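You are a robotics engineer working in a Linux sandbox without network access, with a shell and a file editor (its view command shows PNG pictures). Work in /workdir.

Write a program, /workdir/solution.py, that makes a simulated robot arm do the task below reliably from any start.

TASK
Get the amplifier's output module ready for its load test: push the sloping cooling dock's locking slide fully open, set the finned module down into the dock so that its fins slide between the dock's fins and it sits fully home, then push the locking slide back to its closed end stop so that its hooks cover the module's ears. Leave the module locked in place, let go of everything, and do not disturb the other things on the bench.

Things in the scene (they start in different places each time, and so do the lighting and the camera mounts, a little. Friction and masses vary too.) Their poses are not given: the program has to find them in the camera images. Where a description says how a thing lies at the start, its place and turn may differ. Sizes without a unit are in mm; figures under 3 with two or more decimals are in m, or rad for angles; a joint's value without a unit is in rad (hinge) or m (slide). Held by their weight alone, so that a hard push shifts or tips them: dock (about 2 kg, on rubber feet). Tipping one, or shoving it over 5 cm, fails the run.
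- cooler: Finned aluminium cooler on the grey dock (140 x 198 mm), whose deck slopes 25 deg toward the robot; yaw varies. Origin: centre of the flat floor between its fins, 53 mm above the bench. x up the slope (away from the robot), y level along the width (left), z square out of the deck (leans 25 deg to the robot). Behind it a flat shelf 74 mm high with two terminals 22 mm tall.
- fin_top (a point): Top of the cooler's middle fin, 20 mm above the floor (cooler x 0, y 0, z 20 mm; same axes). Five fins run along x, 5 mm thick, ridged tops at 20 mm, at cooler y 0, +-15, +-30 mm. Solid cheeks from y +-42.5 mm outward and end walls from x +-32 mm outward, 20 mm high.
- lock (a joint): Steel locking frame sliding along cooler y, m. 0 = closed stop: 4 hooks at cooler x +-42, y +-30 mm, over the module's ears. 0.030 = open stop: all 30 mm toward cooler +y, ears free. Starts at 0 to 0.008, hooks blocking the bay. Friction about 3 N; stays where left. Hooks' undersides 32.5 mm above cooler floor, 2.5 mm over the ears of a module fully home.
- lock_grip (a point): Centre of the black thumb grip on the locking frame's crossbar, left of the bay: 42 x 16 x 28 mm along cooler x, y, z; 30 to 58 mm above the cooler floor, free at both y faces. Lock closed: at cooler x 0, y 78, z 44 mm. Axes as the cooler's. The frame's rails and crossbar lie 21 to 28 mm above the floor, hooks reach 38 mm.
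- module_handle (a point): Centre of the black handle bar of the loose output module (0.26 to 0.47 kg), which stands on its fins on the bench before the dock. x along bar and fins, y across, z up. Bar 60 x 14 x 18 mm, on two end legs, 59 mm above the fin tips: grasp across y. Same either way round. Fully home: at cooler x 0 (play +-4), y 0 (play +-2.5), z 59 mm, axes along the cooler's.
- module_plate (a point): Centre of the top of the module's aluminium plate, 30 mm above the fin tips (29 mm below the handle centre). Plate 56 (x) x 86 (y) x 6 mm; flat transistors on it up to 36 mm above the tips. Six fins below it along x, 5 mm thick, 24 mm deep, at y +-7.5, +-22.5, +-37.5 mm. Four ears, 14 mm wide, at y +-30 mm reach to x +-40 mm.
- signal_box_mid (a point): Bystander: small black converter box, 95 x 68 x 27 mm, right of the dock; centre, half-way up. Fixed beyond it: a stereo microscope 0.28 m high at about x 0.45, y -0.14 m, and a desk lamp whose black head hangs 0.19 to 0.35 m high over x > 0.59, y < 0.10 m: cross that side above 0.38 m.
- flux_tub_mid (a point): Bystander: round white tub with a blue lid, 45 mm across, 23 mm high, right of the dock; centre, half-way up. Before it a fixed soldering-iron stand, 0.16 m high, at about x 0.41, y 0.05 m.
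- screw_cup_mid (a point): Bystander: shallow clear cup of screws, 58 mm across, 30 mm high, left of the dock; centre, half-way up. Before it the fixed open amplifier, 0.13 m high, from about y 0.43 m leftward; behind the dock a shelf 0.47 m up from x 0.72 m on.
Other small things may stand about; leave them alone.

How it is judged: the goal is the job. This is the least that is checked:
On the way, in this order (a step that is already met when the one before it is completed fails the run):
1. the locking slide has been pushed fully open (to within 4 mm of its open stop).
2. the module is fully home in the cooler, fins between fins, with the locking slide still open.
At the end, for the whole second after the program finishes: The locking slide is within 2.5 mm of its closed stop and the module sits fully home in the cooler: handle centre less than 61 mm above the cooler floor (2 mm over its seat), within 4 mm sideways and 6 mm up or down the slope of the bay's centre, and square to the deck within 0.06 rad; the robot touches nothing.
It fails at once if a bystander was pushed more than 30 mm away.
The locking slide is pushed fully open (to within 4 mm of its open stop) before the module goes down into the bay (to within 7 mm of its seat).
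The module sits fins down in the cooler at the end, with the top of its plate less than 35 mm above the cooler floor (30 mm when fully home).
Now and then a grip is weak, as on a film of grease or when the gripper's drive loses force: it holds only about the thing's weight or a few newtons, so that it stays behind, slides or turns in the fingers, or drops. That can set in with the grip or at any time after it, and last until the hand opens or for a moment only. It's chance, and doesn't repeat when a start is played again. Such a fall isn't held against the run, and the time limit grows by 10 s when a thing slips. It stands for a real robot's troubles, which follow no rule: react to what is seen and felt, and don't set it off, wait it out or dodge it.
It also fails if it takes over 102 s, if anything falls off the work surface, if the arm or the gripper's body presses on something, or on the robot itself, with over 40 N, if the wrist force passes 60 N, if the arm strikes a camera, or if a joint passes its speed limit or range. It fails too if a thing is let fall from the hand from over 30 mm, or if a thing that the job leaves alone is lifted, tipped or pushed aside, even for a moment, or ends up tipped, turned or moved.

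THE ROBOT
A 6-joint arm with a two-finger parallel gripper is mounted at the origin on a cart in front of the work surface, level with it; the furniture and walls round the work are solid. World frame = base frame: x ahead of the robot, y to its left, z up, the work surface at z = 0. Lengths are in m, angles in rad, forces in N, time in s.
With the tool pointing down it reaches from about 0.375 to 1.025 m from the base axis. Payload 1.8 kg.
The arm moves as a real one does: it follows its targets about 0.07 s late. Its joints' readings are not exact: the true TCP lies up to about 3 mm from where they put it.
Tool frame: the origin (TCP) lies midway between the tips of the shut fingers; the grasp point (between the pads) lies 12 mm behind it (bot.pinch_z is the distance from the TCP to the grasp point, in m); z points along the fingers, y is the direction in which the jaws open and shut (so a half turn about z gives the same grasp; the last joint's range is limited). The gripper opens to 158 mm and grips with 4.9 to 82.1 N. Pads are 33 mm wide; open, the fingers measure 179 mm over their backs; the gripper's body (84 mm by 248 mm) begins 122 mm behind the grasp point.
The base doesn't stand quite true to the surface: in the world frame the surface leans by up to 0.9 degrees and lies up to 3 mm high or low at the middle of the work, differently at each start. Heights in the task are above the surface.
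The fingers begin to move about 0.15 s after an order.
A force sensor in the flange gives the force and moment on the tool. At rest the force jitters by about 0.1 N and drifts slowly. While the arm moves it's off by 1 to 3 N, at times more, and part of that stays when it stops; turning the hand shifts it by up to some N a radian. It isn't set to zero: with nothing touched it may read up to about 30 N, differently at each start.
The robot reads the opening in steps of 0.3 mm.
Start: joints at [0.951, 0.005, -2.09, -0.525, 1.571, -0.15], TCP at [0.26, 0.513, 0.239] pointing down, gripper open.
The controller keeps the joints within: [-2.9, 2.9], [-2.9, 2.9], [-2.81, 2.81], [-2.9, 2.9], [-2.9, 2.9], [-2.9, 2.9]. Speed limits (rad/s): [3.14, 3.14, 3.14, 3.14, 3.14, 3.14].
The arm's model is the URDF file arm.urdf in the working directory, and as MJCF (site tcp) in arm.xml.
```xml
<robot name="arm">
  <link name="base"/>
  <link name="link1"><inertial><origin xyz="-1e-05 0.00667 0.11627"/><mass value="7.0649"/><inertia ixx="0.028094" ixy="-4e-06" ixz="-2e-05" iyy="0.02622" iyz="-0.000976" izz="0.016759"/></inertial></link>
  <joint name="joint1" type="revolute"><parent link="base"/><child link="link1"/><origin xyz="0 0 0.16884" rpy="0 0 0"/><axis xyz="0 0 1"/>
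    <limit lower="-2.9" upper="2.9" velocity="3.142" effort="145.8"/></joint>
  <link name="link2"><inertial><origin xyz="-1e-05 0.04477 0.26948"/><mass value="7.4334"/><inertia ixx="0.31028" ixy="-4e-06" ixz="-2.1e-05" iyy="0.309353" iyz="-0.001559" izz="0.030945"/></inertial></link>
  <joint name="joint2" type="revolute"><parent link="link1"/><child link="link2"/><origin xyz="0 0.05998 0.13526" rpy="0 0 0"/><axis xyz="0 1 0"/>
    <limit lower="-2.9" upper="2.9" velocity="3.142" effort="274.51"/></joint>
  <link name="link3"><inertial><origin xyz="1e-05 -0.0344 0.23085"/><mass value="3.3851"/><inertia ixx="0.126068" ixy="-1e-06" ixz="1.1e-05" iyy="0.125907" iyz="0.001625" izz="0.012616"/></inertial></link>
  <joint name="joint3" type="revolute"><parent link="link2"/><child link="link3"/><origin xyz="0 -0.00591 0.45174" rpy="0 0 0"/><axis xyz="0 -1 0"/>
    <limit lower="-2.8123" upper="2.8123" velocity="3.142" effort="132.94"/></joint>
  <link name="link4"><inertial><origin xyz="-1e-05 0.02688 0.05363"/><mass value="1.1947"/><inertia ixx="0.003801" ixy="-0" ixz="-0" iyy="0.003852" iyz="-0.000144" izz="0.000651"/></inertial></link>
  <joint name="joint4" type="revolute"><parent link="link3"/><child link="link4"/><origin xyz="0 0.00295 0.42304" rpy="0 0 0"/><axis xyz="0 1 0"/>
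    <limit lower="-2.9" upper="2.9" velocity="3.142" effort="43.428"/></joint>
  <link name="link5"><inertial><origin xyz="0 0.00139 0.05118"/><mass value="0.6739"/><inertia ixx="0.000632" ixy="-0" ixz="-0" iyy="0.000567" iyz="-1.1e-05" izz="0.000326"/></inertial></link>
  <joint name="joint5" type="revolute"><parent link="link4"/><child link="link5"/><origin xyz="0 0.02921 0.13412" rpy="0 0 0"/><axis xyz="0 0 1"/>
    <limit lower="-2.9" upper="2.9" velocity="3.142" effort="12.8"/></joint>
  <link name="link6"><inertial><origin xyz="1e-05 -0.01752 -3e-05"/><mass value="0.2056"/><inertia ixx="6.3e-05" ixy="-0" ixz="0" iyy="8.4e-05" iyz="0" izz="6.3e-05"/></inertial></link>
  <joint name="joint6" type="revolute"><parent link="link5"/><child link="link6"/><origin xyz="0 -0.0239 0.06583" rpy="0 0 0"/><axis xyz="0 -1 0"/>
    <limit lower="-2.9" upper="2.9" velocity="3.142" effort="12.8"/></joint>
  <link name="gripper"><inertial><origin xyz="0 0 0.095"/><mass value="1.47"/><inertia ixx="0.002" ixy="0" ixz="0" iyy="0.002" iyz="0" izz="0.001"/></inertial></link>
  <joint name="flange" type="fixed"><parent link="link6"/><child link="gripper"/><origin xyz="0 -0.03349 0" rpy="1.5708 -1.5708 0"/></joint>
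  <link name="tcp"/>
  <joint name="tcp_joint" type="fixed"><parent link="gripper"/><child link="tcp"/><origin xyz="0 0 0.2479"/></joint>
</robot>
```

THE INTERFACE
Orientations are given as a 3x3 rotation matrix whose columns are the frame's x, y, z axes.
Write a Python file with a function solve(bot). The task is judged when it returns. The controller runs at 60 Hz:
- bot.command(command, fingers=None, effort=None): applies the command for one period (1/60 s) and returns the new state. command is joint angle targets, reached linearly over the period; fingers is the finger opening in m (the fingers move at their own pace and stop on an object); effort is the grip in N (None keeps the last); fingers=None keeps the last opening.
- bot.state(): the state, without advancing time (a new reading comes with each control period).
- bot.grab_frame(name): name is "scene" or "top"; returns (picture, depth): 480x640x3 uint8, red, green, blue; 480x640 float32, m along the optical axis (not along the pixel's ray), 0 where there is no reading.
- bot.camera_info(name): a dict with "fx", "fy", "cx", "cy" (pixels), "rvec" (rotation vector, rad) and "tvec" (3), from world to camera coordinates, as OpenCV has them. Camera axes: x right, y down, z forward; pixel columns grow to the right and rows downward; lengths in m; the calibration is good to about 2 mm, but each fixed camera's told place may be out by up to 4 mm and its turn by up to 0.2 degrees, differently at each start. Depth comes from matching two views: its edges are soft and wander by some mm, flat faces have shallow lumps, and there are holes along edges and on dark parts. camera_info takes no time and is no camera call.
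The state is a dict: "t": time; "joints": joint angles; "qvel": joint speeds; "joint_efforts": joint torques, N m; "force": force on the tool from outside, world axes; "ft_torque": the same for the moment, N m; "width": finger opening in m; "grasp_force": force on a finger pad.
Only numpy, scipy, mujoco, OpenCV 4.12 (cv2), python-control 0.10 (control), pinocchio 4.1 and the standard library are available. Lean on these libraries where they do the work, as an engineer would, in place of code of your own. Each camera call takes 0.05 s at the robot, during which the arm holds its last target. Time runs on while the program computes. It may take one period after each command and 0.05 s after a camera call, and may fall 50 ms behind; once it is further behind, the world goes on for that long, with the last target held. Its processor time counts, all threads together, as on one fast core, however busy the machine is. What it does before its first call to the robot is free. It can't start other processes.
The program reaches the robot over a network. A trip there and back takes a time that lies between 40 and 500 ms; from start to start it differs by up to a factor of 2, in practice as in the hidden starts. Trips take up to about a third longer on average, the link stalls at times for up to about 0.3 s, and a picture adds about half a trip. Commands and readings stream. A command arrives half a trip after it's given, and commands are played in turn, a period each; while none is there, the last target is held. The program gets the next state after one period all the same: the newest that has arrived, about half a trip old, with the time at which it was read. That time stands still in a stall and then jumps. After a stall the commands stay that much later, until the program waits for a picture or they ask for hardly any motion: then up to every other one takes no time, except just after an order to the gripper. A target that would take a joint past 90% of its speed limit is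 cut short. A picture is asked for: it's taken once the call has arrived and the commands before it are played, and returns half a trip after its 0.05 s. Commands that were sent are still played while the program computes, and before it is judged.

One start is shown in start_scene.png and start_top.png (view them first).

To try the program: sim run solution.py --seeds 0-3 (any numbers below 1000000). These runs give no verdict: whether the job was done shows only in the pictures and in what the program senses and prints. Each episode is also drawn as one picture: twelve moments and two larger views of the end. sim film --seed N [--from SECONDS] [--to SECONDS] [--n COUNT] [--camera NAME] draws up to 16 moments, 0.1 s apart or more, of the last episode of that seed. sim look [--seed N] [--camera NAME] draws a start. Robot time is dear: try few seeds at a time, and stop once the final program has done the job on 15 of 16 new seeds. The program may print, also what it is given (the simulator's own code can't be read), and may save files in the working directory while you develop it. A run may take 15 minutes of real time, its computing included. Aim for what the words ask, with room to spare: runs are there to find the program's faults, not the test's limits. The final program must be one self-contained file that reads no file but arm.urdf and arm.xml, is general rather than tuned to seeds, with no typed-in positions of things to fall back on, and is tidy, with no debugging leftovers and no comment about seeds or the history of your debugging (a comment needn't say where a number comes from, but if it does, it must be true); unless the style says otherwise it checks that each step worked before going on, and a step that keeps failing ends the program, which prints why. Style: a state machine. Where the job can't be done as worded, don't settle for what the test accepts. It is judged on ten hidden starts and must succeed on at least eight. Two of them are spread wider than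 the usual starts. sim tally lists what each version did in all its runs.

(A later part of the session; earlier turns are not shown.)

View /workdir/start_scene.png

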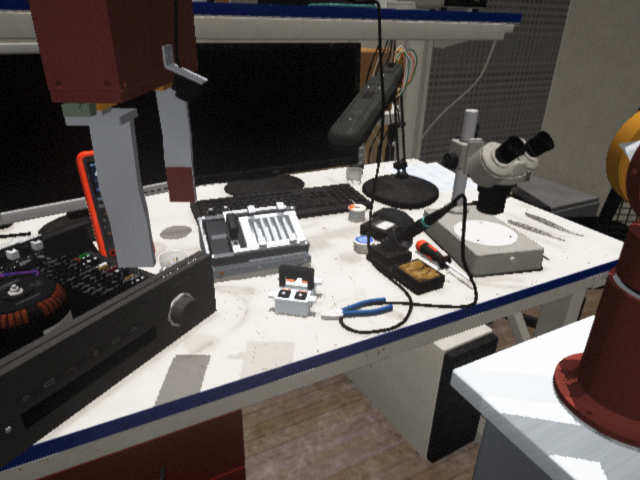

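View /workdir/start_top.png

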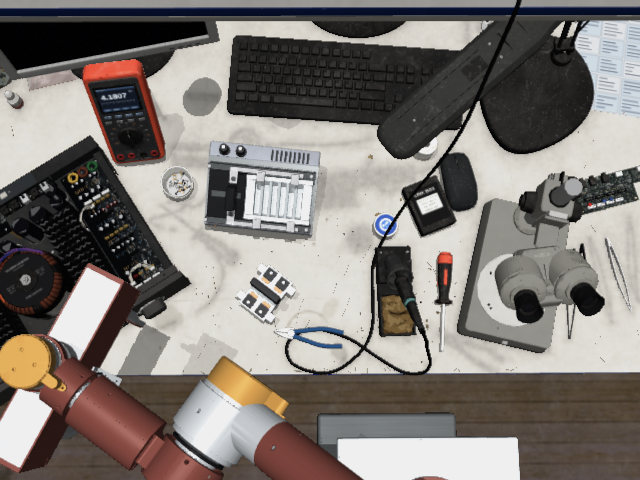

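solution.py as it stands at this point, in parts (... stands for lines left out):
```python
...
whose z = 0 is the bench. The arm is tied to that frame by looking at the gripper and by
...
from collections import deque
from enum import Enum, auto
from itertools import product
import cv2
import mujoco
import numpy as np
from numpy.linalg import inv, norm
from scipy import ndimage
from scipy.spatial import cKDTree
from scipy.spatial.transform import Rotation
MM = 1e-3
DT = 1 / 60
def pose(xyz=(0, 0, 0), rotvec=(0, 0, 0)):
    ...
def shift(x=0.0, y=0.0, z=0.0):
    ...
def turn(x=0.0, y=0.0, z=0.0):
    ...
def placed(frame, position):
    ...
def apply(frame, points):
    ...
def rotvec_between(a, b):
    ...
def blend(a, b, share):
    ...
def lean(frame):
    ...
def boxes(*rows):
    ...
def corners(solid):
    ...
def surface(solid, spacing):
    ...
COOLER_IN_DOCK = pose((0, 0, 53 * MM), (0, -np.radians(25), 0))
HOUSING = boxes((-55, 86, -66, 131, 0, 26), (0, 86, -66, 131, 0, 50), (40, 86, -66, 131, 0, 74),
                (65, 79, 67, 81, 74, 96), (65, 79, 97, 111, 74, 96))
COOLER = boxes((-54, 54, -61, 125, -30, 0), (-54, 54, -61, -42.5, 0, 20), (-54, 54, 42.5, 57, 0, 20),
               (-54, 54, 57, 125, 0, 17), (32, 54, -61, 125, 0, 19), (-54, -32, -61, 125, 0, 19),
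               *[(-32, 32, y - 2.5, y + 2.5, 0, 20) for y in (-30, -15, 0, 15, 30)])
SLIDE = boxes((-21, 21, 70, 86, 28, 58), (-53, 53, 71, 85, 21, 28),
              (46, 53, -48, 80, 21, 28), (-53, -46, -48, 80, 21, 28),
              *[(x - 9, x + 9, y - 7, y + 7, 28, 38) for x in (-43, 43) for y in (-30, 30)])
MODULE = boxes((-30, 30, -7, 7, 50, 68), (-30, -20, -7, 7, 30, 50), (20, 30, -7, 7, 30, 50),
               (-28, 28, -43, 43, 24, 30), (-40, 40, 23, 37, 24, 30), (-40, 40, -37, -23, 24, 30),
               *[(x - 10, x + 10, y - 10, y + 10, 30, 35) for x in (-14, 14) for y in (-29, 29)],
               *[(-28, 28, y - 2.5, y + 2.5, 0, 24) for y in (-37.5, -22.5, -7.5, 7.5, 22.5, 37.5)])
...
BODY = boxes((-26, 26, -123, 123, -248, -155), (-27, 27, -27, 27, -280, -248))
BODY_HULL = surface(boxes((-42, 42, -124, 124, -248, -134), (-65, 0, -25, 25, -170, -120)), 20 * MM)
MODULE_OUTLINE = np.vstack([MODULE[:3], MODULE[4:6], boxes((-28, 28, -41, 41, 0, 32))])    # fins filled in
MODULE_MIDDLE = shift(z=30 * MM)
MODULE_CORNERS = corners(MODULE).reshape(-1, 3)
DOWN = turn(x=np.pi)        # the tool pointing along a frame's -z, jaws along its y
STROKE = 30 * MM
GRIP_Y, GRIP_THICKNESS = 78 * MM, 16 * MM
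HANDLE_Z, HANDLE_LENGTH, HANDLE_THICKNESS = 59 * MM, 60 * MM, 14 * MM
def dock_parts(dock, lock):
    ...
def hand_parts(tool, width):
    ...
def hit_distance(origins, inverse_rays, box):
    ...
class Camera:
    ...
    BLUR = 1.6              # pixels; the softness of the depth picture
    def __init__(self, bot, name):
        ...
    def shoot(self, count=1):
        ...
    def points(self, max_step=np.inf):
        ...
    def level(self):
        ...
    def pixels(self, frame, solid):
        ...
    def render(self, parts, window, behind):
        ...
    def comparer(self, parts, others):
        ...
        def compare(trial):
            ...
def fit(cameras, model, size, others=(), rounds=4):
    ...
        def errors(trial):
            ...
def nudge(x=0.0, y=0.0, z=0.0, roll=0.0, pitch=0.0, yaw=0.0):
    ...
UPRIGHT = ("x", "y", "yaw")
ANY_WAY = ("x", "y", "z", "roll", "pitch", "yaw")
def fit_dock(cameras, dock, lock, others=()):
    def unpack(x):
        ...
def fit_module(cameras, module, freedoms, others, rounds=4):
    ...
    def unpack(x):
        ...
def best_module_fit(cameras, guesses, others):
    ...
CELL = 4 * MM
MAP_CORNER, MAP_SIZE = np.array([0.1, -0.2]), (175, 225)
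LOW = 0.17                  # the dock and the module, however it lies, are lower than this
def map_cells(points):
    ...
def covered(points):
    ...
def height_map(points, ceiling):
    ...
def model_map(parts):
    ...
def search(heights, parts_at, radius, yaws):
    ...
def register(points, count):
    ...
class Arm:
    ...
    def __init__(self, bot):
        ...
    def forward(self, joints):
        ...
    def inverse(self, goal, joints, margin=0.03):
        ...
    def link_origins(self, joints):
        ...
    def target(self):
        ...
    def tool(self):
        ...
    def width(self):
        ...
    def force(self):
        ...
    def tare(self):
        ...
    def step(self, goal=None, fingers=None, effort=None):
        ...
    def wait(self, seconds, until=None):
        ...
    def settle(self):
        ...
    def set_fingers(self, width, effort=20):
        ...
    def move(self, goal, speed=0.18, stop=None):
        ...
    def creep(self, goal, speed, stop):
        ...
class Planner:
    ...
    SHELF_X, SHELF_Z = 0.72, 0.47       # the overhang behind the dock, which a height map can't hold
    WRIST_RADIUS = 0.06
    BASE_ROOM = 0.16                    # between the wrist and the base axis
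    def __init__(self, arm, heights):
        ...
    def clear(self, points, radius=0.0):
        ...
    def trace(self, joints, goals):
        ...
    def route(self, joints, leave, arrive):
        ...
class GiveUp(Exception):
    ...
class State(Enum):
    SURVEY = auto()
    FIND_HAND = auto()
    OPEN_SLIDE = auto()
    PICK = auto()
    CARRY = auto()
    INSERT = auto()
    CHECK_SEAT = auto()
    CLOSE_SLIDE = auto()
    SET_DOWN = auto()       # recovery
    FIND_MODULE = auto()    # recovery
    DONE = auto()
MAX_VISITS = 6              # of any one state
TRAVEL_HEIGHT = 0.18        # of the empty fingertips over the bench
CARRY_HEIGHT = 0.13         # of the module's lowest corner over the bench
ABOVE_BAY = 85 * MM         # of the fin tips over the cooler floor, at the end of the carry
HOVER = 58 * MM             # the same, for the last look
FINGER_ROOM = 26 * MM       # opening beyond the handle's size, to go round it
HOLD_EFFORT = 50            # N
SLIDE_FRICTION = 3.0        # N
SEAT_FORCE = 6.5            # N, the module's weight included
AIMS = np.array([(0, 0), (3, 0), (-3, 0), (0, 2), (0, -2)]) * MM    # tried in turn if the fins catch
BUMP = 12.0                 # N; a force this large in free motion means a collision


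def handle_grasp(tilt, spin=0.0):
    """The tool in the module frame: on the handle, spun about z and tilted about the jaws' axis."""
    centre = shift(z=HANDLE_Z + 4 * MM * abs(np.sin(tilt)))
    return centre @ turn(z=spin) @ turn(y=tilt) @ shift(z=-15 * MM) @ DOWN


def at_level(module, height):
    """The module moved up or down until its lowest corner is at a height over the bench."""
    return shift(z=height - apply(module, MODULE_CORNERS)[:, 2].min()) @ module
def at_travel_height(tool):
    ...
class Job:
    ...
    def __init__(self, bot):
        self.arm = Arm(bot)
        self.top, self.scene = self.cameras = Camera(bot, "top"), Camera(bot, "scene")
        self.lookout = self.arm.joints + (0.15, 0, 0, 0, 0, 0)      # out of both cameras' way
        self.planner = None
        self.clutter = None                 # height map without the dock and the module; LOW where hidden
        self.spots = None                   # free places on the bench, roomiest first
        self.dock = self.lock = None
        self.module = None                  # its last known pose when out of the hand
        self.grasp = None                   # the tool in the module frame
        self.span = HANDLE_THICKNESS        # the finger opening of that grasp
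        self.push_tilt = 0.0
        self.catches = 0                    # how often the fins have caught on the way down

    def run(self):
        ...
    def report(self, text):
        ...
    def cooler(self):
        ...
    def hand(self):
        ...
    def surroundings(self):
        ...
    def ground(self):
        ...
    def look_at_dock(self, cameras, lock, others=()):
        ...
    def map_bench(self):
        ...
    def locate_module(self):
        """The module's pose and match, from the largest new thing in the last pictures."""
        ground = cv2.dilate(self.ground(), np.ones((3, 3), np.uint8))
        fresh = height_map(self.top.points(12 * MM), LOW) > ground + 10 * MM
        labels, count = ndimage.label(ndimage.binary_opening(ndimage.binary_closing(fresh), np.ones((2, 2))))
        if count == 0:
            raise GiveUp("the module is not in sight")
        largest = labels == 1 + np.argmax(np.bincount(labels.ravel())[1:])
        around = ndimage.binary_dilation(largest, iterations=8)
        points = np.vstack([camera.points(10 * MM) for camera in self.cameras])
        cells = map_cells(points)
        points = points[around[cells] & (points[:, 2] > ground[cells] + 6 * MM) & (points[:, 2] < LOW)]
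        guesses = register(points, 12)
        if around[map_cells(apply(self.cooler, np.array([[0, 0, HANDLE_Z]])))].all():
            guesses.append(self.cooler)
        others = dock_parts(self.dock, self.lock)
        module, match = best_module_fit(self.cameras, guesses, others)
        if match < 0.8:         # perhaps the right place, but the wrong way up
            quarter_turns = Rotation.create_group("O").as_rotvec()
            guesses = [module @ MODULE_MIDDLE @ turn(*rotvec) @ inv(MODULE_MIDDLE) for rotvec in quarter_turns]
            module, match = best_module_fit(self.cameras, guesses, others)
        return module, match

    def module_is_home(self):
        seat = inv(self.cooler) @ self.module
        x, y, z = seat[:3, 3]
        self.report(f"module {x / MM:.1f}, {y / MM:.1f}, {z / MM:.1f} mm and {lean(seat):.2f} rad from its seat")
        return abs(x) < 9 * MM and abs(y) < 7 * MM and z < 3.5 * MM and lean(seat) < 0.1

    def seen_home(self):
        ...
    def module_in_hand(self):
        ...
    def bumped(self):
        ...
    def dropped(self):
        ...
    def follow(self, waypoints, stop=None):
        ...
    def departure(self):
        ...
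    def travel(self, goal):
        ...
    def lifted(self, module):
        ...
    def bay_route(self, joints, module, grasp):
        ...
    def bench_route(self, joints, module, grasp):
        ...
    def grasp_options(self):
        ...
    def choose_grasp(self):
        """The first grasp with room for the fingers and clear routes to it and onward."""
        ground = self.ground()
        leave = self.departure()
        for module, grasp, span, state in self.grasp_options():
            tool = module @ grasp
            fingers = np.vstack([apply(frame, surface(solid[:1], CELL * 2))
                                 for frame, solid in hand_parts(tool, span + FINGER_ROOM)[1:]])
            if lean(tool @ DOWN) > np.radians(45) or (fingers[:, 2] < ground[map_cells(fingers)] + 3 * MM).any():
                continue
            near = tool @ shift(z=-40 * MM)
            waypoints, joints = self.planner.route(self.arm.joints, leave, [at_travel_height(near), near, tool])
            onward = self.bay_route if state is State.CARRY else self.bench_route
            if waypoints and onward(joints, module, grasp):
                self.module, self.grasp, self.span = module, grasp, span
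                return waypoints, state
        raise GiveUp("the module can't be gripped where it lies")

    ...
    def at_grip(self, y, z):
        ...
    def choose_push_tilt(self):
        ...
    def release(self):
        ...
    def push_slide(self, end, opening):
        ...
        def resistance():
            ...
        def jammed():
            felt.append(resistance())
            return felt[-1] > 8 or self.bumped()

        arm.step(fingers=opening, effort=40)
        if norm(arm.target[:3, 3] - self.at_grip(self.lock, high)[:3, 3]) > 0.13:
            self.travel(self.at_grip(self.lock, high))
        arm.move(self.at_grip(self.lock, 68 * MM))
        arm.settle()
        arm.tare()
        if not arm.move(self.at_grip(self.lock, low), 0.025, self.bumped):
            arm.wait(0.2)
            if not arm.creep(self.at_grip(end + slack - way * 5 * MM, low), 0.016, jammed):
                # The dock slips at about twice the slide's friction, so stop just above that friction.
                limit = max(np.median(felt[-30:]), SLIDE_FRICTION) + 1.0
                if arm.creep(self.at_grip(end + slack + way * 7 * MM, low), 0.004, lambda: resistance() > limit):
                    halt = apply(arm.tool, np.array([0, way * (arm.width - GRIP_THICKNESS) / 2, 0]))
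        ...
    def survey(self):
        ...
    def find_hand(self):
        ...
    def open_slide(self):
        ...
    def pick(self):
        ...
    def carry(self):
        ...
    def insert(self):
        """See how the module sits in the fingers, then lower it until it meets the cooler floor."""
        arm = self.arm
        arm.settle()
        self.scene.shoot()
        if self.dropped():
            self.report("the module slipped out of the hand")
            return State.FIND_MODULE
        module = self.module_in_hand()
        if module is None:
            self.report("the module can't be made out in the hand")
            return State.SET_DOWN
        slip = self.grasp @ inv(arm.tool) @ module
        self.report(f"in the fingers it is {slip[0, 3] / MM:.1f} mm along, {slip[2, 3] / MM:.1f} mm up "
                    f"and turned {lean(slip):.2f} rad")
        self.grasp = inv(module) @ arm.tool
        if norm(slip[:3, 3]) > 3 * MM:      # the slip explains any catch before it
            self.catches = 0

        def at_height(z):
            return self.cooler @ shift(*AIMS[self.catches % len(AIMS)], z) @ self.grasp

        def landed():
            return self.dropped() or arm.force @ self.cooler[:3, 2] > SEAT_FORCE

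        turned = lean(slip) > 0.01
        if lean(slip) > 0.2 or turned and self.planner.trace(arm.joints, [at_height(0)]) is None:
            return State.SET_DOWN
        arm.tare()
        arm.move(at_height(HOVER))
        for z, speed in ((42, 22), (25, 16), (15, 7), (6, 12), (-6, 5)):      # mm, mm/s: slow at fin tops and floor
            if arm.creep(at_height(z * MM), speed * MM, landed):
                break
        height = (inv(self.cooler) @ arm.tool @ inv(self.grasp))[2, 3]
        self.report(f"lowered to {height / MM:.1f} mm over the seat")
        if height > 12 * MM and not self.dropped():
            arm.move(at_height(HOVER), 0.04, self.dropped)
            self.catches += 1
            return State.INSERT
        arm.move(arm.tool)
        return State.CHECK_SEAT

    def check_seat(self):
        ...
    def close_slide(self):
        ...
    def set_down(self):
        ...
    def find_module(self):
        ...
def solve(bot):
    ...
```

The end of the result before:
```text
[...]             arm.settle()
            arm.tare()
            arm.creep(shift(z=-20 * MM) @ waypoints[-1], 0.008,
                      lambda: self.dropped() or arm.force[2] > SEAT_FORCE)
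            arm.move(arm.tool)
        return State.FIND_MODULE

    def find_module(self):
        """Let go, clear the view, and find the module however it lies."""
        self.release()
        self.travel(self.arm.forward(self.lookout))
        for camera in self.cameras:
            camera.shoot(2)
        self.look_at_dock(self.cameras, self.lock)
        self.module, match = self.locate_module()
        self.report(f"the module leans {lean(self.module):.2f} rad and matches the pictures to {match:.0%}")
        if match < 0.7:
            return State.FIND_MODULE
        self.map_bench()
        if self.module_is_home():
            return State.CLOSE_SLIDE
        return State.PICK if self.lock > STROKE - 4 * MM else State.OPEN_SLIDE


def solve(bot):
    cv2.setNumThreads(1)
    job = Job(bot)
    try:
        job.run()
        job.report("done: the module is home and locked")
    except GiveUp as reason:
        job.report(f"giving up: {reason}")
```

```bash
cd /workdir; python - <<'E'
s=open('solution.py').read()
def R(a,b):
    global s
    assert s.count(a)==1,a
    s=s.replace(a,b)
R("""            quarter_turns = Rotation.create_group("O").as_rotvec()
            guesses = [module @ MODULE_MIDDLE @ turn(*rotvec) @ inv(MODULE_MIDDLE) for rotvec in quarter_turns]
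""","""            guesses = [module @ MODULE_MIDDLE @ turn(*rotvec) @ inv(MODULE_MIDDLE)
                       for rotvec in Rotation.create_group("O").as_rotvec()]
""")
R("""        self.report(f"module {x / MM:.1f}, {y / MM:.1f}, {z / MM:.1f} mm and {lean(seat):.2f} rad from its seat")
""","""        self.report(f"module {(seat[:3, 3] / MM).round(1)} mm and {lean(seat):.2f} rad from its seat")
""")
R("""            if lean(tool @ DOWN) > np.radians(45) or (fingers[:, 2] < ground[map_cells(fingers)] + 3 * MM).any():
""","""            cramped = (fingers[:, 2] < ground[map_cells(fingers)] + 3 * MM).any()
            if cramped or lean(tool @ DOWN) > np.radians(45):
""")
R("""            waypoints, joints = self.planner.route(self.arm.joints, leave, [at_travel_height(near), near, tool])
""","""            approach = [at_travel_height(near), near, tool]
            waypoints, joints = self.planner.route(self.arm.joints, leave, approach)
""")
R("""                if arm.creep(self.at_grip(end + slack + way * 7 * MM, low), 0.004, lambda: resistance() > limit):
""","""                beyond = self.at_grip(end + slack + way * 7 * MM, low)
                if arm.creep(beyond, 0.004, lambda: resistance() > limit):
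""")
R("""        for z, speed in ((42, 22), (25, 16), (15, 7), (6, 12), (-6, 5)):      # mm, mm/s: slow at fin tops and floor
            if arm.creep(at_height(z * MM), speed * MM, landed):
""","""        for z, speed in DESCENT:
            if arm.creep(at_height(z), speed, landed):
""")
R("""BUMP = 12.0                 # N; a force this large in free motion means a collision
""","")
R("""AIMS = np.array([(0, 0), (3, 0), (-3, 0), (0, 2), (0, -2)]) * MM    # tried in turn if the fins catch
""","""BUMP = 12.0                 # N; a force this large in free motion means a collision
# Stages into the bay as (down to this height, at this speed): slow at the fin tops and the floor.
DESCENT = np.array([(42, 22), (25, 16), (15, 7), (6, 12), (-6, 5)]) * MM
# Offsets in the cooler's x and y, tried in turn when the fins catch.
AIMS = np.array([(0, 0), (3, 0), (-3, 0), (0, 2), (0, -2)]) * MM
""")
R("        self.push_tilt = 0.0\n","        self.push_tilt = 0.0                # of the hand at the slide, from square to the deck\n")
R("if lean(slip) > 0.2 or turned and self.planner.trace(arm.joints, [at_height(0)]) is None:","if lean(slip) > 0.2 or (turned and self.planner.trace(arm.joints, [at_height(0)]) is None):")
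open('solution.py','w').write(s)
E
sim run solution.py --seeds 1000-1015 > final.txt; grep -v -E " s  (SURVEY|FIND_HAND|OPEN_SLIDE|PICK|CARRY|INSERT|CHECK_SEAT|CLOSE_SLIDE)$|printed|gripper seen" final.txt | sed 's/(forces smoothed.*limit)//'
```

```text
seed 1000: ran (42.08 s, 1.45 s of it while the program computed)
  peaks : {'wrist_N': 18.53, 'joint_speed': 0.42}
      0.0 s  the dock matches the pictures to 91%, the module to 92%
     13.7 s  slide felt at 31.0 mm and seen at 30.5 mm
     23.5 s  in the fingers it is -1.8 mm along, 1.6 mm up and turned 0.00 rad
     29.3 s  lowered to 2.4 mm over the seat
     31.5 s  module [-5.  -1.  -0.2] mm and 0.05 rad from its seat
     40.1 s  slide felt at -0.8 mm and seen at -1.3 mm
     40.1 s  module [-5.3 -1.5  0. ] mm and 0.01 rad from its seat
     40.1 s  done: the module is home and locked
seed 1001: ran (43.67 s, 1.69 s of it while the program computed)
  peaks : {'wrist_N': 13.47, 'joint_speed': 0.49}
      0.0 s  the dock matches the pictures to 87%, the module to 94%
     13.5 s  slide felt at 29.4 mm and seen at 28.8 mm
     25.0 s  in the fingers it is 1.3 mm along, 1.1 mm up and turned 0.00 rad
     30.9 s  lowered to 1.8 mm over the seat
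     33.1 s  module [-4.3  0.1 -0.3] mm and 0.02 rad from its seat
     41.7 s  slide felt at -0.8 mm and seen at -2.3 mm
     41.7 s  module [-5.5 -1.3 -0. ] mm and 0.00 rad from its seat
     41.7 s  done: the module is home and locked
seed 1002: ran (42.83 s, 1.48 s of it while the program computed)
  peaks : {'wrist_N': 16.24, 'joint_speed': 0.34}
      0.0 s  the dock matches the pictures to 90%, the module to 92%
     13.2 s  slide felt at 29.6 mm and seen at 29.7 mm
     23.8 s  in the fingers it is 0.7 mm along, 1.6 mm up and turned 0.00 rad
     29.6 s  lowered to 2.8 mm over the seat
     31.9 s  module [-3.6  0.   1. ] mm and 0.02 rad from its seat
     40.8 s  slide felt at -0.9 mm and seen at -0.7 mm
     40.8 s  module [-5.2 -1.4  0.6] mm and 0.02 rad from its seat
     40.8 s  done: the module is home and locked
seed 1003: ran (44.53 s, 1.54 s of it while the program computed)
  peaks : {'wrist_N': 19.48, 'joint_speed': 0.5}
      0.0 s  the dock matches the pictures to 88%, the module to 90%
     13.6 s  slide felt at 30.1 mm and seen at 28.7 mm
     24.9 s  in the fingers it is 1.3 mm along, 0.8 mm up and turned 0.00 rad
     31.4 s  lowered to 1.3 mm over the seat
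     33.8 s  module [-4.6 -0.3 -0.7] mm and 0.06 rad from its seat
     42.5 s  slide felt at -0.3 mm and seen at -1.6 mm
     42.5 s  module [-5.9 -1.2 -0.4] mm and 0.05 rad from its seat
     42.5 s  done: the module is home and locked
seed 1004: ran (42.7 s, 0.72 s of it while the program computed)
  peaks : {'wrist_N': 14.98, 'joint_speed': 0.5}
      0.0 s  the dock matches the pictures to 91%, the module to 91%
     13.2 s  slide felt at 29.1 mm and seen at 28.2 mm
     23.1 s  in the fingers it is -0.6 mm along, -4.3 mm up and turned 0.00 rad
     28.9 s  lowered to 1.6 mm over the seat
     31.3 s  module [-4.3 -0.7  0.2] mm and 0.03 rad from its seat
     40.8 s  slide felt at -0.2 mm and seen at -1.6 mm
     40.8 s  module [-4.6 -1.6  0.7] mm and 0.02 rad from its seat
     40.8 s  done: the module is home and locked
seed 1005: ran (41.37 s, 0.87 s of it while the program computed)
  peaks : {'wrist_N': 18.02, 'joint_speed': 0.41}
      0.0 s  the dock matches the pictures to 91%, the module to 91%
     13.0 s  slide felt at 31.2 mm and seen at 29.3 mm
     22.7 s  in the fingers it is 1.3 mm along, 0.1 mm up and turned 0.06 rad
     28.3 s  lowered to 2.5 mm over the seat
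     30.6 s  module [-4.4 -1.5 -0.4] mm and 0.02 rad from its seat
     39.4 s  slide felt at -1.3 mm and seen at -1.7 mm
     39.4 s  module [-5.3 -1.5 -0.7] mm and 0.02 rad from its seat
     39.4 s  done: the module is home and locked
seed 1006: ran (53.38 s, 1.8 s of it while the program computed)
  peaks : {'wrist_N': 10.02, 'joint_speed': 0.45}
      0.0 s  the dock matches the pictures to 90%, the module to 91%
     12.3 s  slide felt at 29.2 mm and seen at 28.9 mm
     19.2 s  the module slipped out of the hand
     19.2 s  FIND_MODULE
     23.0 s  the module leans 0.02 rad and matches the pictures to 92%
     23.0 s  module [-164.7  -71.2   17. ] mm and 0.42 rad from its seat
     34.8 s  in the fingers it is 0.5 mm along, 0.6 mm up and turned 0.00 rad
     40.8 s  lowered to 0.7 mm over the seat
     43.1 s  module [-3.6 -1.4  0.4] mm and 0.01 rad from its seat
     51.5 s  slide felt at -0.5 mm and seen at -1.3 mm
     51.5 s  module [-5.7 -1.7 -0.2] mm and 0.02 rad from its seat
     51.5 s  done: the module is home and locked
seed 1007: ran (41.77 s, 0.78 s of it while the program computed)
  peaks : {'wrist_N': 14.57, 'joint_speed': 0.34}
      0.0 s  the dock matches the pictures to 90%, the module to 92%
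     13.1 s  slide felt at 30.2 mm and seen at 28.7 mm
     23.2 s  in the fingers it is 0.6 mm along, 1.3 mm up and turned 0.00 rad
     29.2 s  lowered to 2.2 mm over the seat
     31.5 s  module [-2.9  0.3  0.9] mm and 0.03 rad from its seat
     39.8 s  slide felt at 0.6 mm and seen at -1.3 mm
     39.8 s  module [-3.9 -0.5  0.8] mm and 0.03 rad from its seat
     39.8 s  done: the module is home and locked
seed 1008: ran (43.36 s, 1.73 s of it while the program computed)
  peaks : {'wrist_N': 20.78, 'joint_speed': 0.42}
      0.0 s  the dock matches the pictures to 89%, the module to 88%
     14.1 s  slide felt at 29.8 mm and seen at 27.9 mm
     24.0 s  in the fingers it is 0.2 mm along, 1.1 mm up and turned 0.00 rad
     30.4 s  lowered to 1.5 mm over the seat
     32.8 s  module [-4.2 -0.  -0.2] mm and 0.04 rad from its seat
     41.3 s  slide felt at -0.4 mm and seen at -1.2 mm
     41.3 s  module [-5.1 -0.3 -0.4] mm and 0.05 rad from its seat
     41.3 s  done: the module is home and locked
seed 1009: ran (44.87 s, 2.86 s of it while the program computed)
  peaks : {'wrist_N': 11.32, 'joint_speed': 0.49}
      0.0 s  the dock matches the pictures to 90%, the module to 93%
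     15.0 s  slide felt at 29.3 mm and seen at 28.1 mm
     25.6 s  in the fingers it is -0.4 mm along, 0.4 mm up and turned 0.00 rad
     31.4 s  lowered to 1.2 mm over the seat
     33.7 s  module [-2.8 -0.7 -0. ] mm and 0.01 rad from its seat
     43.0 s  slide felt at -0.1 mm and seen at -0.9 mm
     43.0 s  module [-4.3 -2.6  0.6] mm and 0.02 rad from its seat
     43.0 s  done: the module is home and locked
seed 1010: ran (55.28 s, 3.21 s of it while the program computed)
  peaks : {'wrist_N': 10.74, 'joint_speed': 0.54}
      0.0 s  the dock matches the pictures to 90%, the module to 93%
     14.8 s  slide felt at 30.5 mm and seen at 28.8 mm
     21.6 s  the module slipped out of the hand
     21.6 s  FIND_MODULE
     24.7 s  the module leans 0.02 rad and matches the pictures to 92%
     24.7 s  module [-172.2   74.9   21.4] mm and 0.44 rad from its seat
     36.0 s  in the fingers it is 0.3 mm along, 1.2 mm up and turned 0.00 rad
     41.9 s  lowered to 2.0 mm over the seat
     44.2 s  module [-3.6 -1.8  1.1] mm and 0.03 rad from its seat
     53.3 s  slide felt at -0.2 mm and seen at -0.5 mm
     53.3 s  module [-4.8 -1.7  0. ] mm and 0.02 rad from its seat
     53.3 s  done: the module is home and locked
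seed 1011: ran (43.52 s, 1.55 s of it while the program computed)
  peaks : {'wrist_N': 16.08, 'joint_speed': 0.44}
      0.0 s  the dock matches the pictures to 91%, the module to 92%
     14.0 s  slide felt at 29.1 mm and seen at 29.3 mm
     23.8 s  in the fingers it is 0.1 mm along, 1.1 mm up and turned 0.00 rad
     29.6 s  lowered to 1.8 mm over the seat
     32.0 s  module [-3.7 -1.1  0.4] mm and 0.01 rad from its seat
     41.5 s  slide felt at 0.0 mm and seen at -1.6 mm
     41.5 s  module [-3.6 -2.4  0.6] mm and 0.01 rad from its seat
     41.5 s  done: the module is home and locked
seed 1012: ran (42.52 s, 1.43 s of it while the program computed)
  peaks : {'wrist_N': 19.96, 'joint_speed': 0.55}
      0.0 s  the dock matches the pictures to 88%, the module to 94%
     13.4 s  slide felt at 30.9 mm and seen at 30.6 mm
     24.1 s  in the fingers it is 0.4 mm along, 2.0 mm up and turned 0.00 rad
     29.9 s  lowered to 2.4 mm over the seat
     32.2 s  module [-5.3 -0.2  0.5] mm and 0.02 rad from its seat
     40.6 s  slide felt at -0.6 mm and seen at -1.0 mm
     40.6 s  module [-5.3 -0.5  0.1] mm and 0.02 rad from its seat
     40.6 s  done: the module is home and locked
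seed 1013: ran (43.15 s, 1.77 s of it while the program computed)
  peaks : {'wrist_N': 14.07, 'joint_speed': 0.5}
      0.0 s  the dock matches the pictures to 90%, the module to 92%
     13.8 s  slide felt at 29.9 mm and seen at 29.1 mm
     24.8 s  in the fingers it is 1.1 mm along, 0.2 mm up and turned 0.00 rad
     30.7 s  lowered to 0.8 mm over the seat
     33.0 s  module [-4.5 -0.  -0.1] mm and 0.02 rad from its seat
     41.3 s  slide felt at 0.1 mm and seen at -0.9 mm
     41.3 s  module [-5.1 -0.6 -0.3] mm and 0.01 rad from its seat
     41.3 s  done: the module is home and locked
seed 1014: ran (45.08 s, 1.93 s of it while the program computed)
  peaks : {'wrist_N': 13.22, 'joint_speed': 0.46}
      0.0 s  the dock matches the pictures to 89%, the module to 91%
     14.0 s  slide felt at 30.6 mm and seen at 28.8 mm
     25.7 s  in the fingers it is 3.8 mm along, 0.5 mm up and turned 0.00 rad
     31.5 s  lowered to 1.4 mm over the seat
     33.9 s  module [-3.5 -1.   1.3] mm and 0.03 rad from its seat
     43.2 s  slide felt at -0.2 mm and seen at -0.6 mm
     43.2 s  module [-4.9 -1.7  0.8] mm and 0.02 rad from its seat
     43.2 s  done: the module is home and locked
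seed 1015: ran (43.83 s, 1.32 s of it while the program computed)
  peaks : {'wrist_N': 13.23, 'joint_speed': 0.46}
      0.0 s  the dock matches the pictures to 88%, the module to 92%
     13.4 s  slide felt at 30.7 mm and seen at 29.9 mm
     24.7 s  in the fingers it is 3.1 mm along, 0.7 mm up and turned 0.00 rad
     30.4 s  lowered to 1.7 mm over the seat
     32.8 s  module [-2.5 -1.4  0.4] mm and 0.02 rad from its seat
     42.0 s  slide felt at -0.0 mm and seen at -1.5 mm
     42.0 s  module [-4.7 -1.4  0.1] mm and 0.03 rad from its seat
     42.0 s  done: the module is home and locked
seed 1000 drawn, picture: /workdir/pics/film_54_1000.png
seed 1001 drawn, picture: /workdir/pics/film_54_1001.png
seed 1002 drawn, picture: /workdir/pics/film_54_1002.png
seed 1003 drawn, picture: /workdir/pics/film_54_1003.png
seed 1004 drawn, picture: /workdir/pics/film_54_1004.png
seed 1005 drawn, picture: /workdir/pics/film_54_1005.png
seed 1006 drawn, picture: /workdir/pics/film_54_1006.png
seed 1007 drawn, picture: /workdir/pics/film_54_1007.png
seed 1008 drawn, picture: /workdir/pics/film_54_1008.png
seed 1009 drawn, picture: /workdir/pics/film_54_1009.png
seed 1010 drawn, picture: /workdir/pics/film_54_1010.png
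seed 1011 drawn, picture: /workdir/pics/film_54_1011.png
seed 1012 drawn, picture: /workdir/pics/film_54_1012.png
seed 1013 drawn, picture: /workdir/pics/film_54_1013.png
seed 1014 drawn, picture: /workdir/pics/film_54_1014.png
seed 1015 drawn, picture: /workdir/pics/film_54_1015.png
16 run
```

```bash
cd /workdir; python - <<'E'
import cv2,numpy as np,subprocess,re
E=[];P=[]
for s in range(1000,1016):
    im=cv2.imread(f'pics/film_54_{s}.png')
    e=im[675:,600:];E.append(cv2.resize(e[170:300,170:370],None,fx=2.4,fy=2.4,interpolation=2))
    p=subprocess.run(['sim','look','--seed',str(s),'--camera','scene'],capture_output=True,text=True).stdout.split()[-1]
    a=cv2.resize(cv2.imread(p),(600,450),interpolation=cv2.INTER_AREA);e=e[:450]
    g=[cv2.equalizeHist(cv2.cvtColor(x[160:340,120:440],cv2.COLOR_BGR2GRAY)) for x in (a,e)]
    P.append(cv2.resize(np.dstack([g[1],g[1],g[0]]),None,fx=1.5,fy=1.5))
for n,I in(('m.png',E),('g.png',P)):cv2.imwrite(n,np.vstack([np.hstack(I[i:i+4]) for i in (0,4,8,12)]))
E
sim film --seed 1006 --from 18 --to 20.5 --n 12 --camera scene; sim tally | tail -30
```

View /workdir/m.png

View /workdir/g.png

View /workdir/pics/film_54_1010.png

```text
picture: /workdir/pics/part_1_1006.png
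version 1, cap.py: 4 runs, on seeds 0-3; peak wrist force 3 N, highest fall 0 mm, largest shift of a thing to be left alone 0 mm
version 2, e1.py: 2 runs, on seeds 0-1; peak wrist force 10 N, highest fall 0 mm, largest shift of a thing to be left alone 0 mm
version 3, dev.py: 2 runs, on seeds 0-1; peak wrist force 25 N, highest fall 0 mm, largest shift of a thing to be left alone 0 mm
version 4, devp.py: 6 runs, on seeds 10-15; peak wrist force 15 N, highest fall 0 mm, largest shift of a thing to be left alone 0 mm
version 5, devd.py: 13 runs, on seeds 20-26; peak wrist force 35 N, highest fall 82 mm, largest shift of a thing to be left alone 95 mm
version 6, devt.py: 5 runs, on seeds 30-34; peak wrist force 20 N, highest fall 2 mm, largest shift of a thing to be left alone 0 mm
version 7, devt.py: 6 runs, on seeds 31-34; peak wrist force 16 N, highest fall 1 mm, largest shift of a thing to be left alone 0 mm
version 8, solution.py as it stands: 16 runs, on seeds 1000-1015; peak wrist force 21 N, highest fall 0 mm, largest shift of a thing to be left alone 0 mm
```

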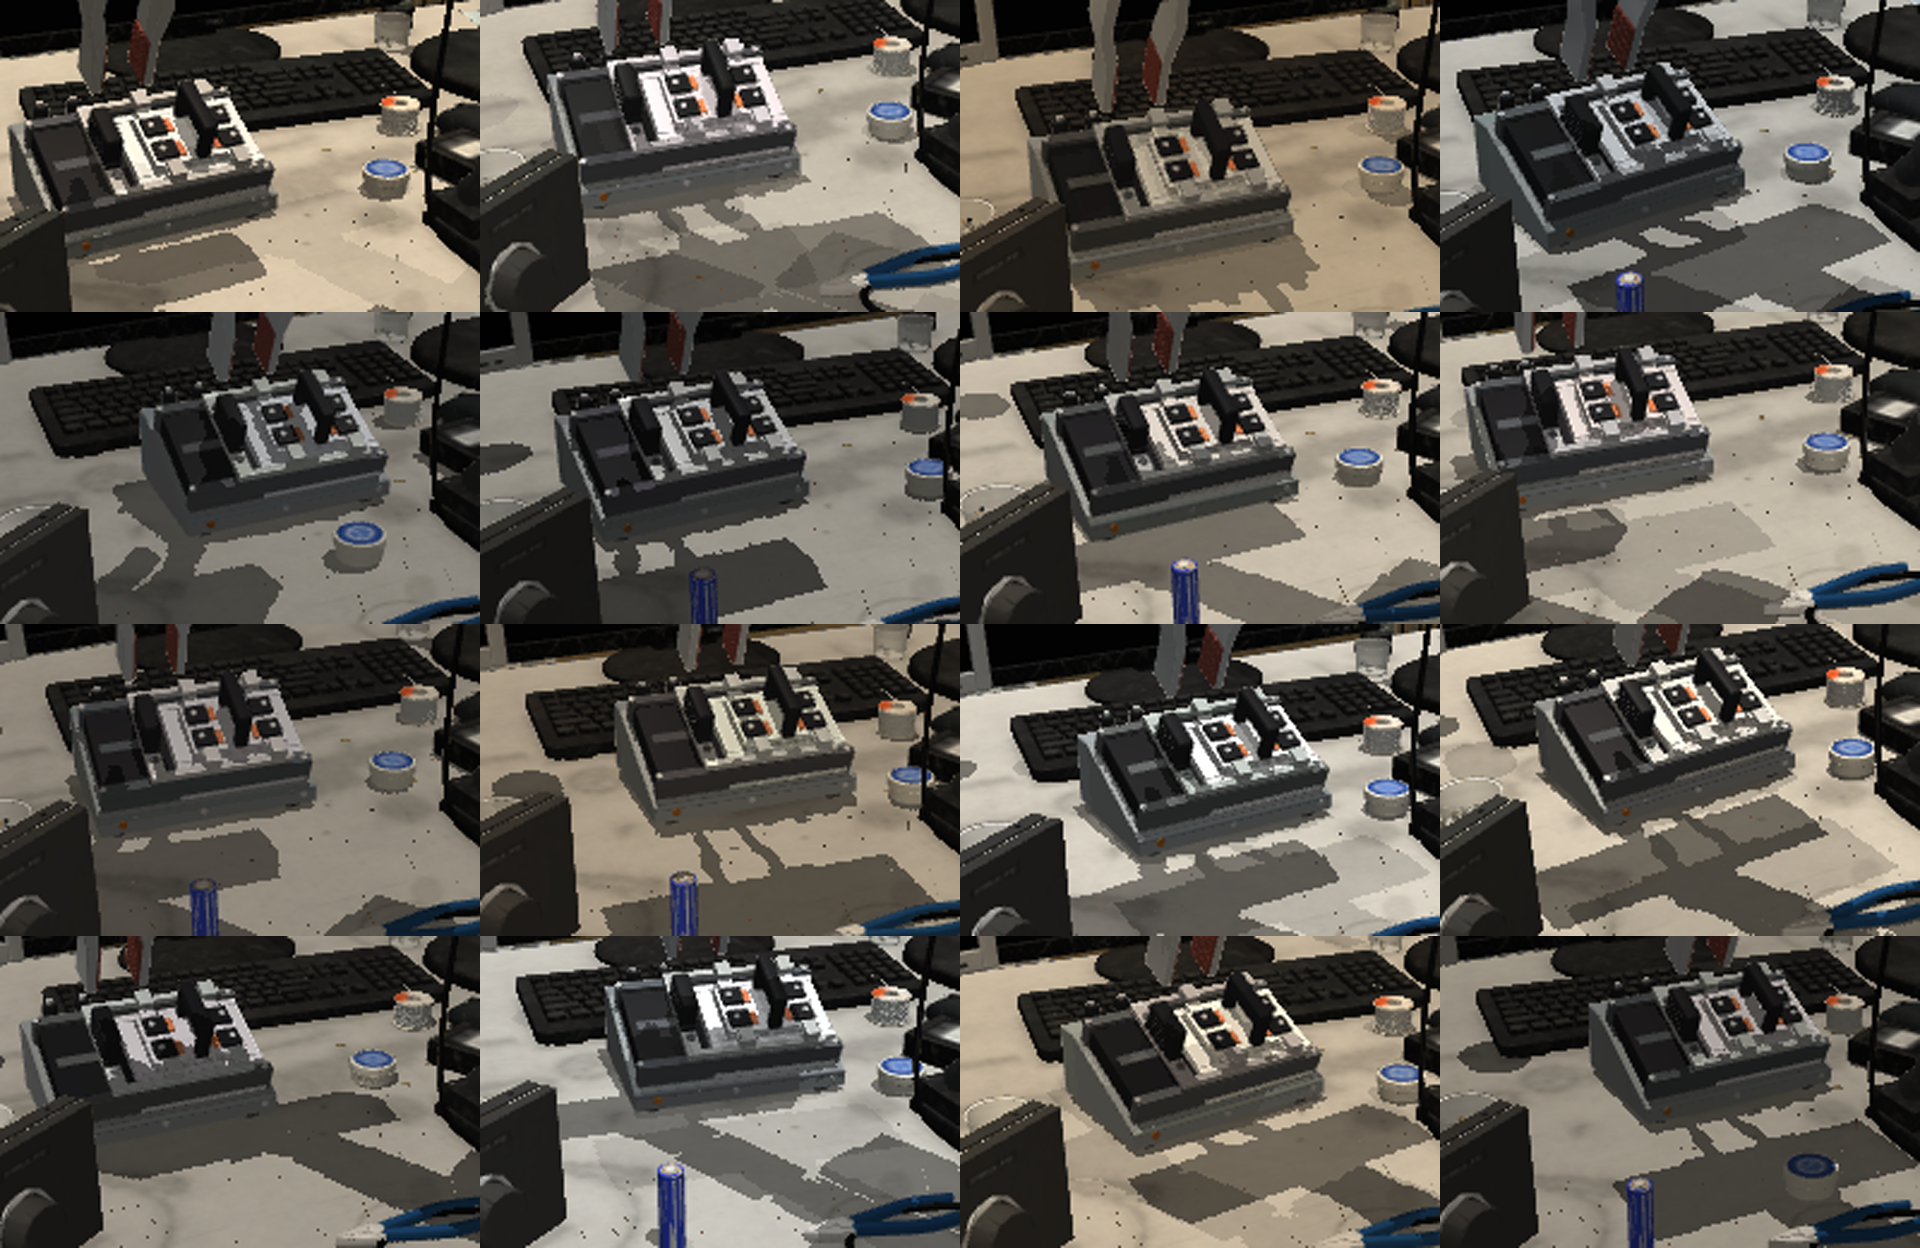

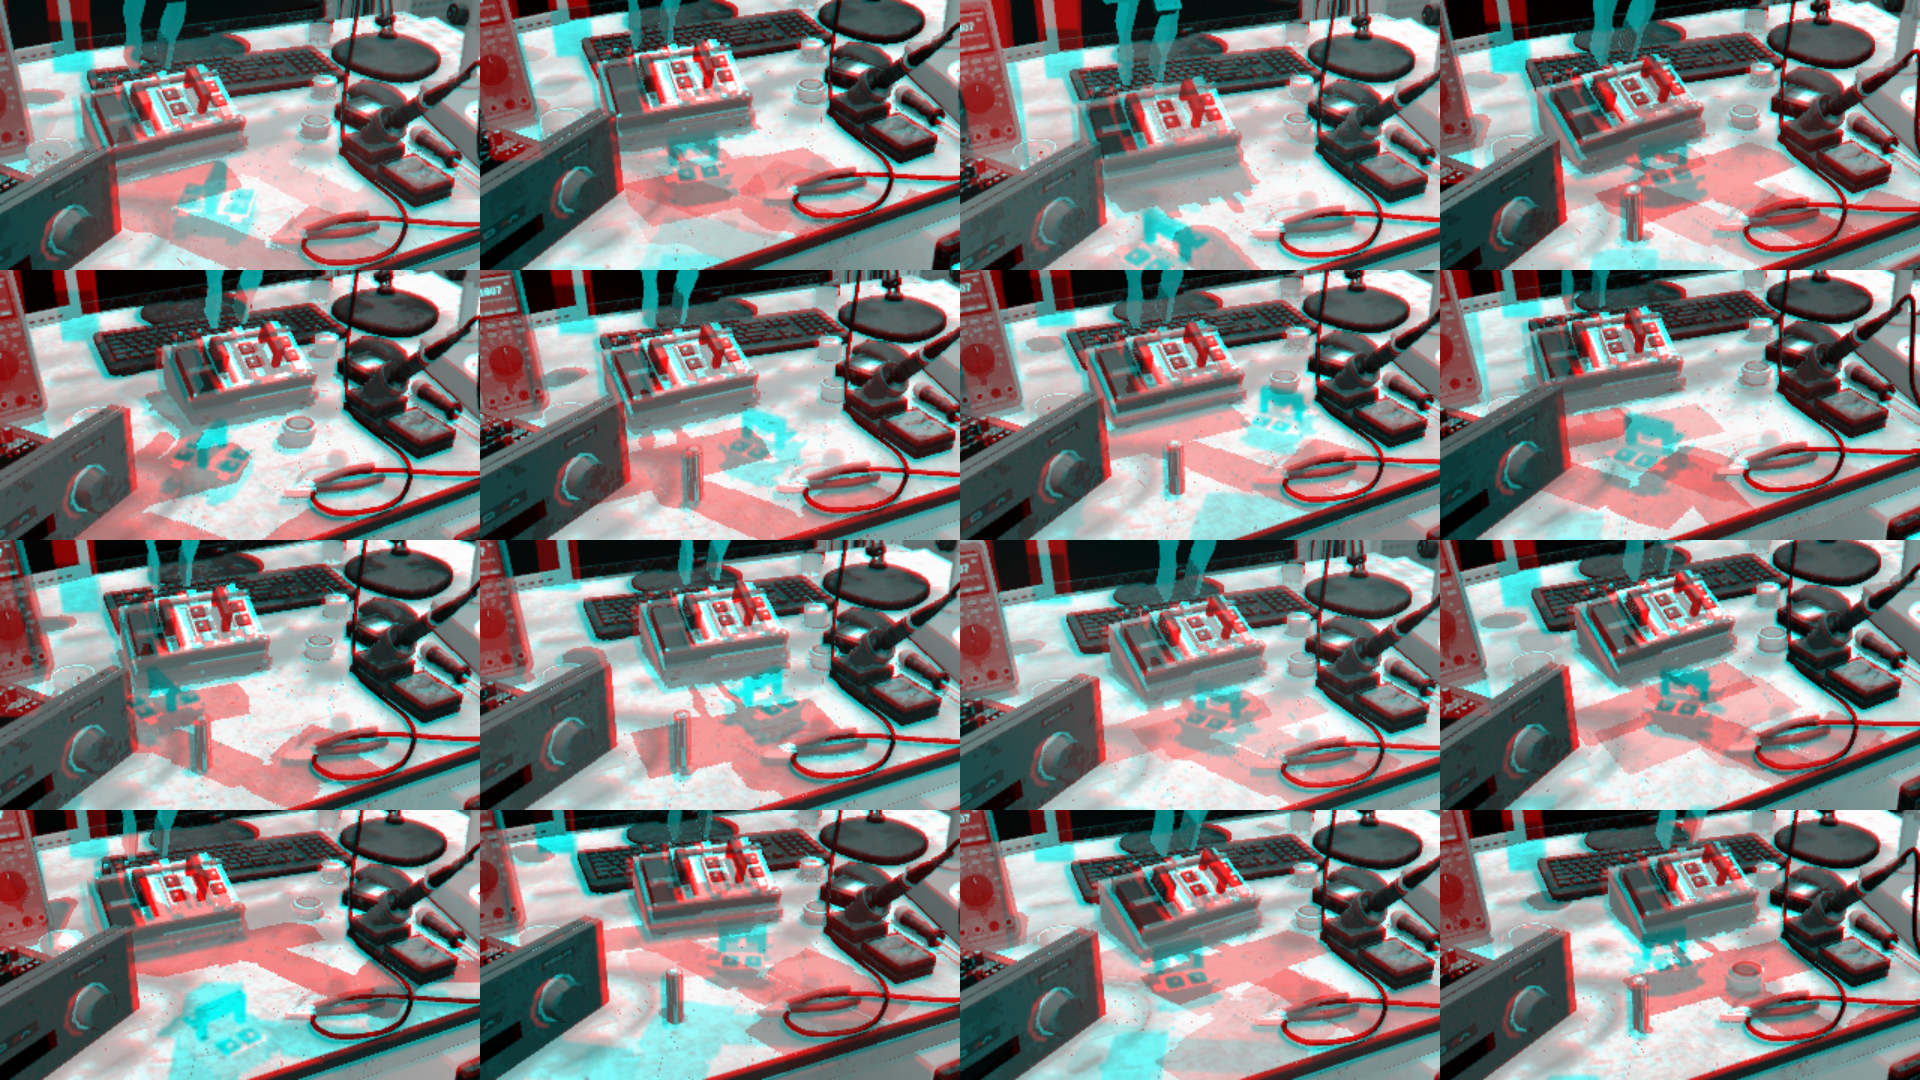

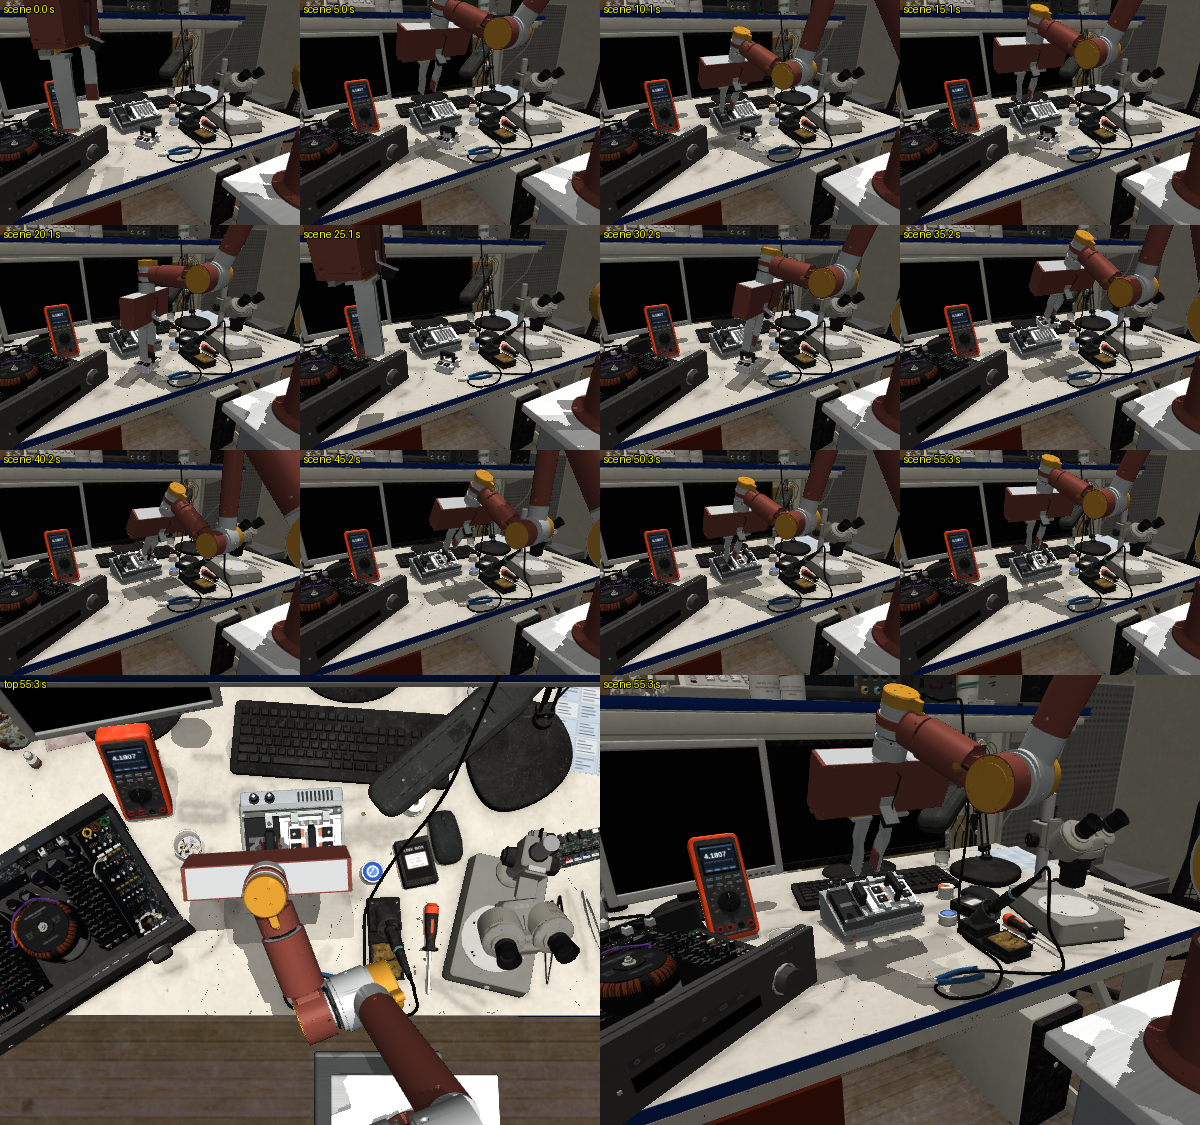

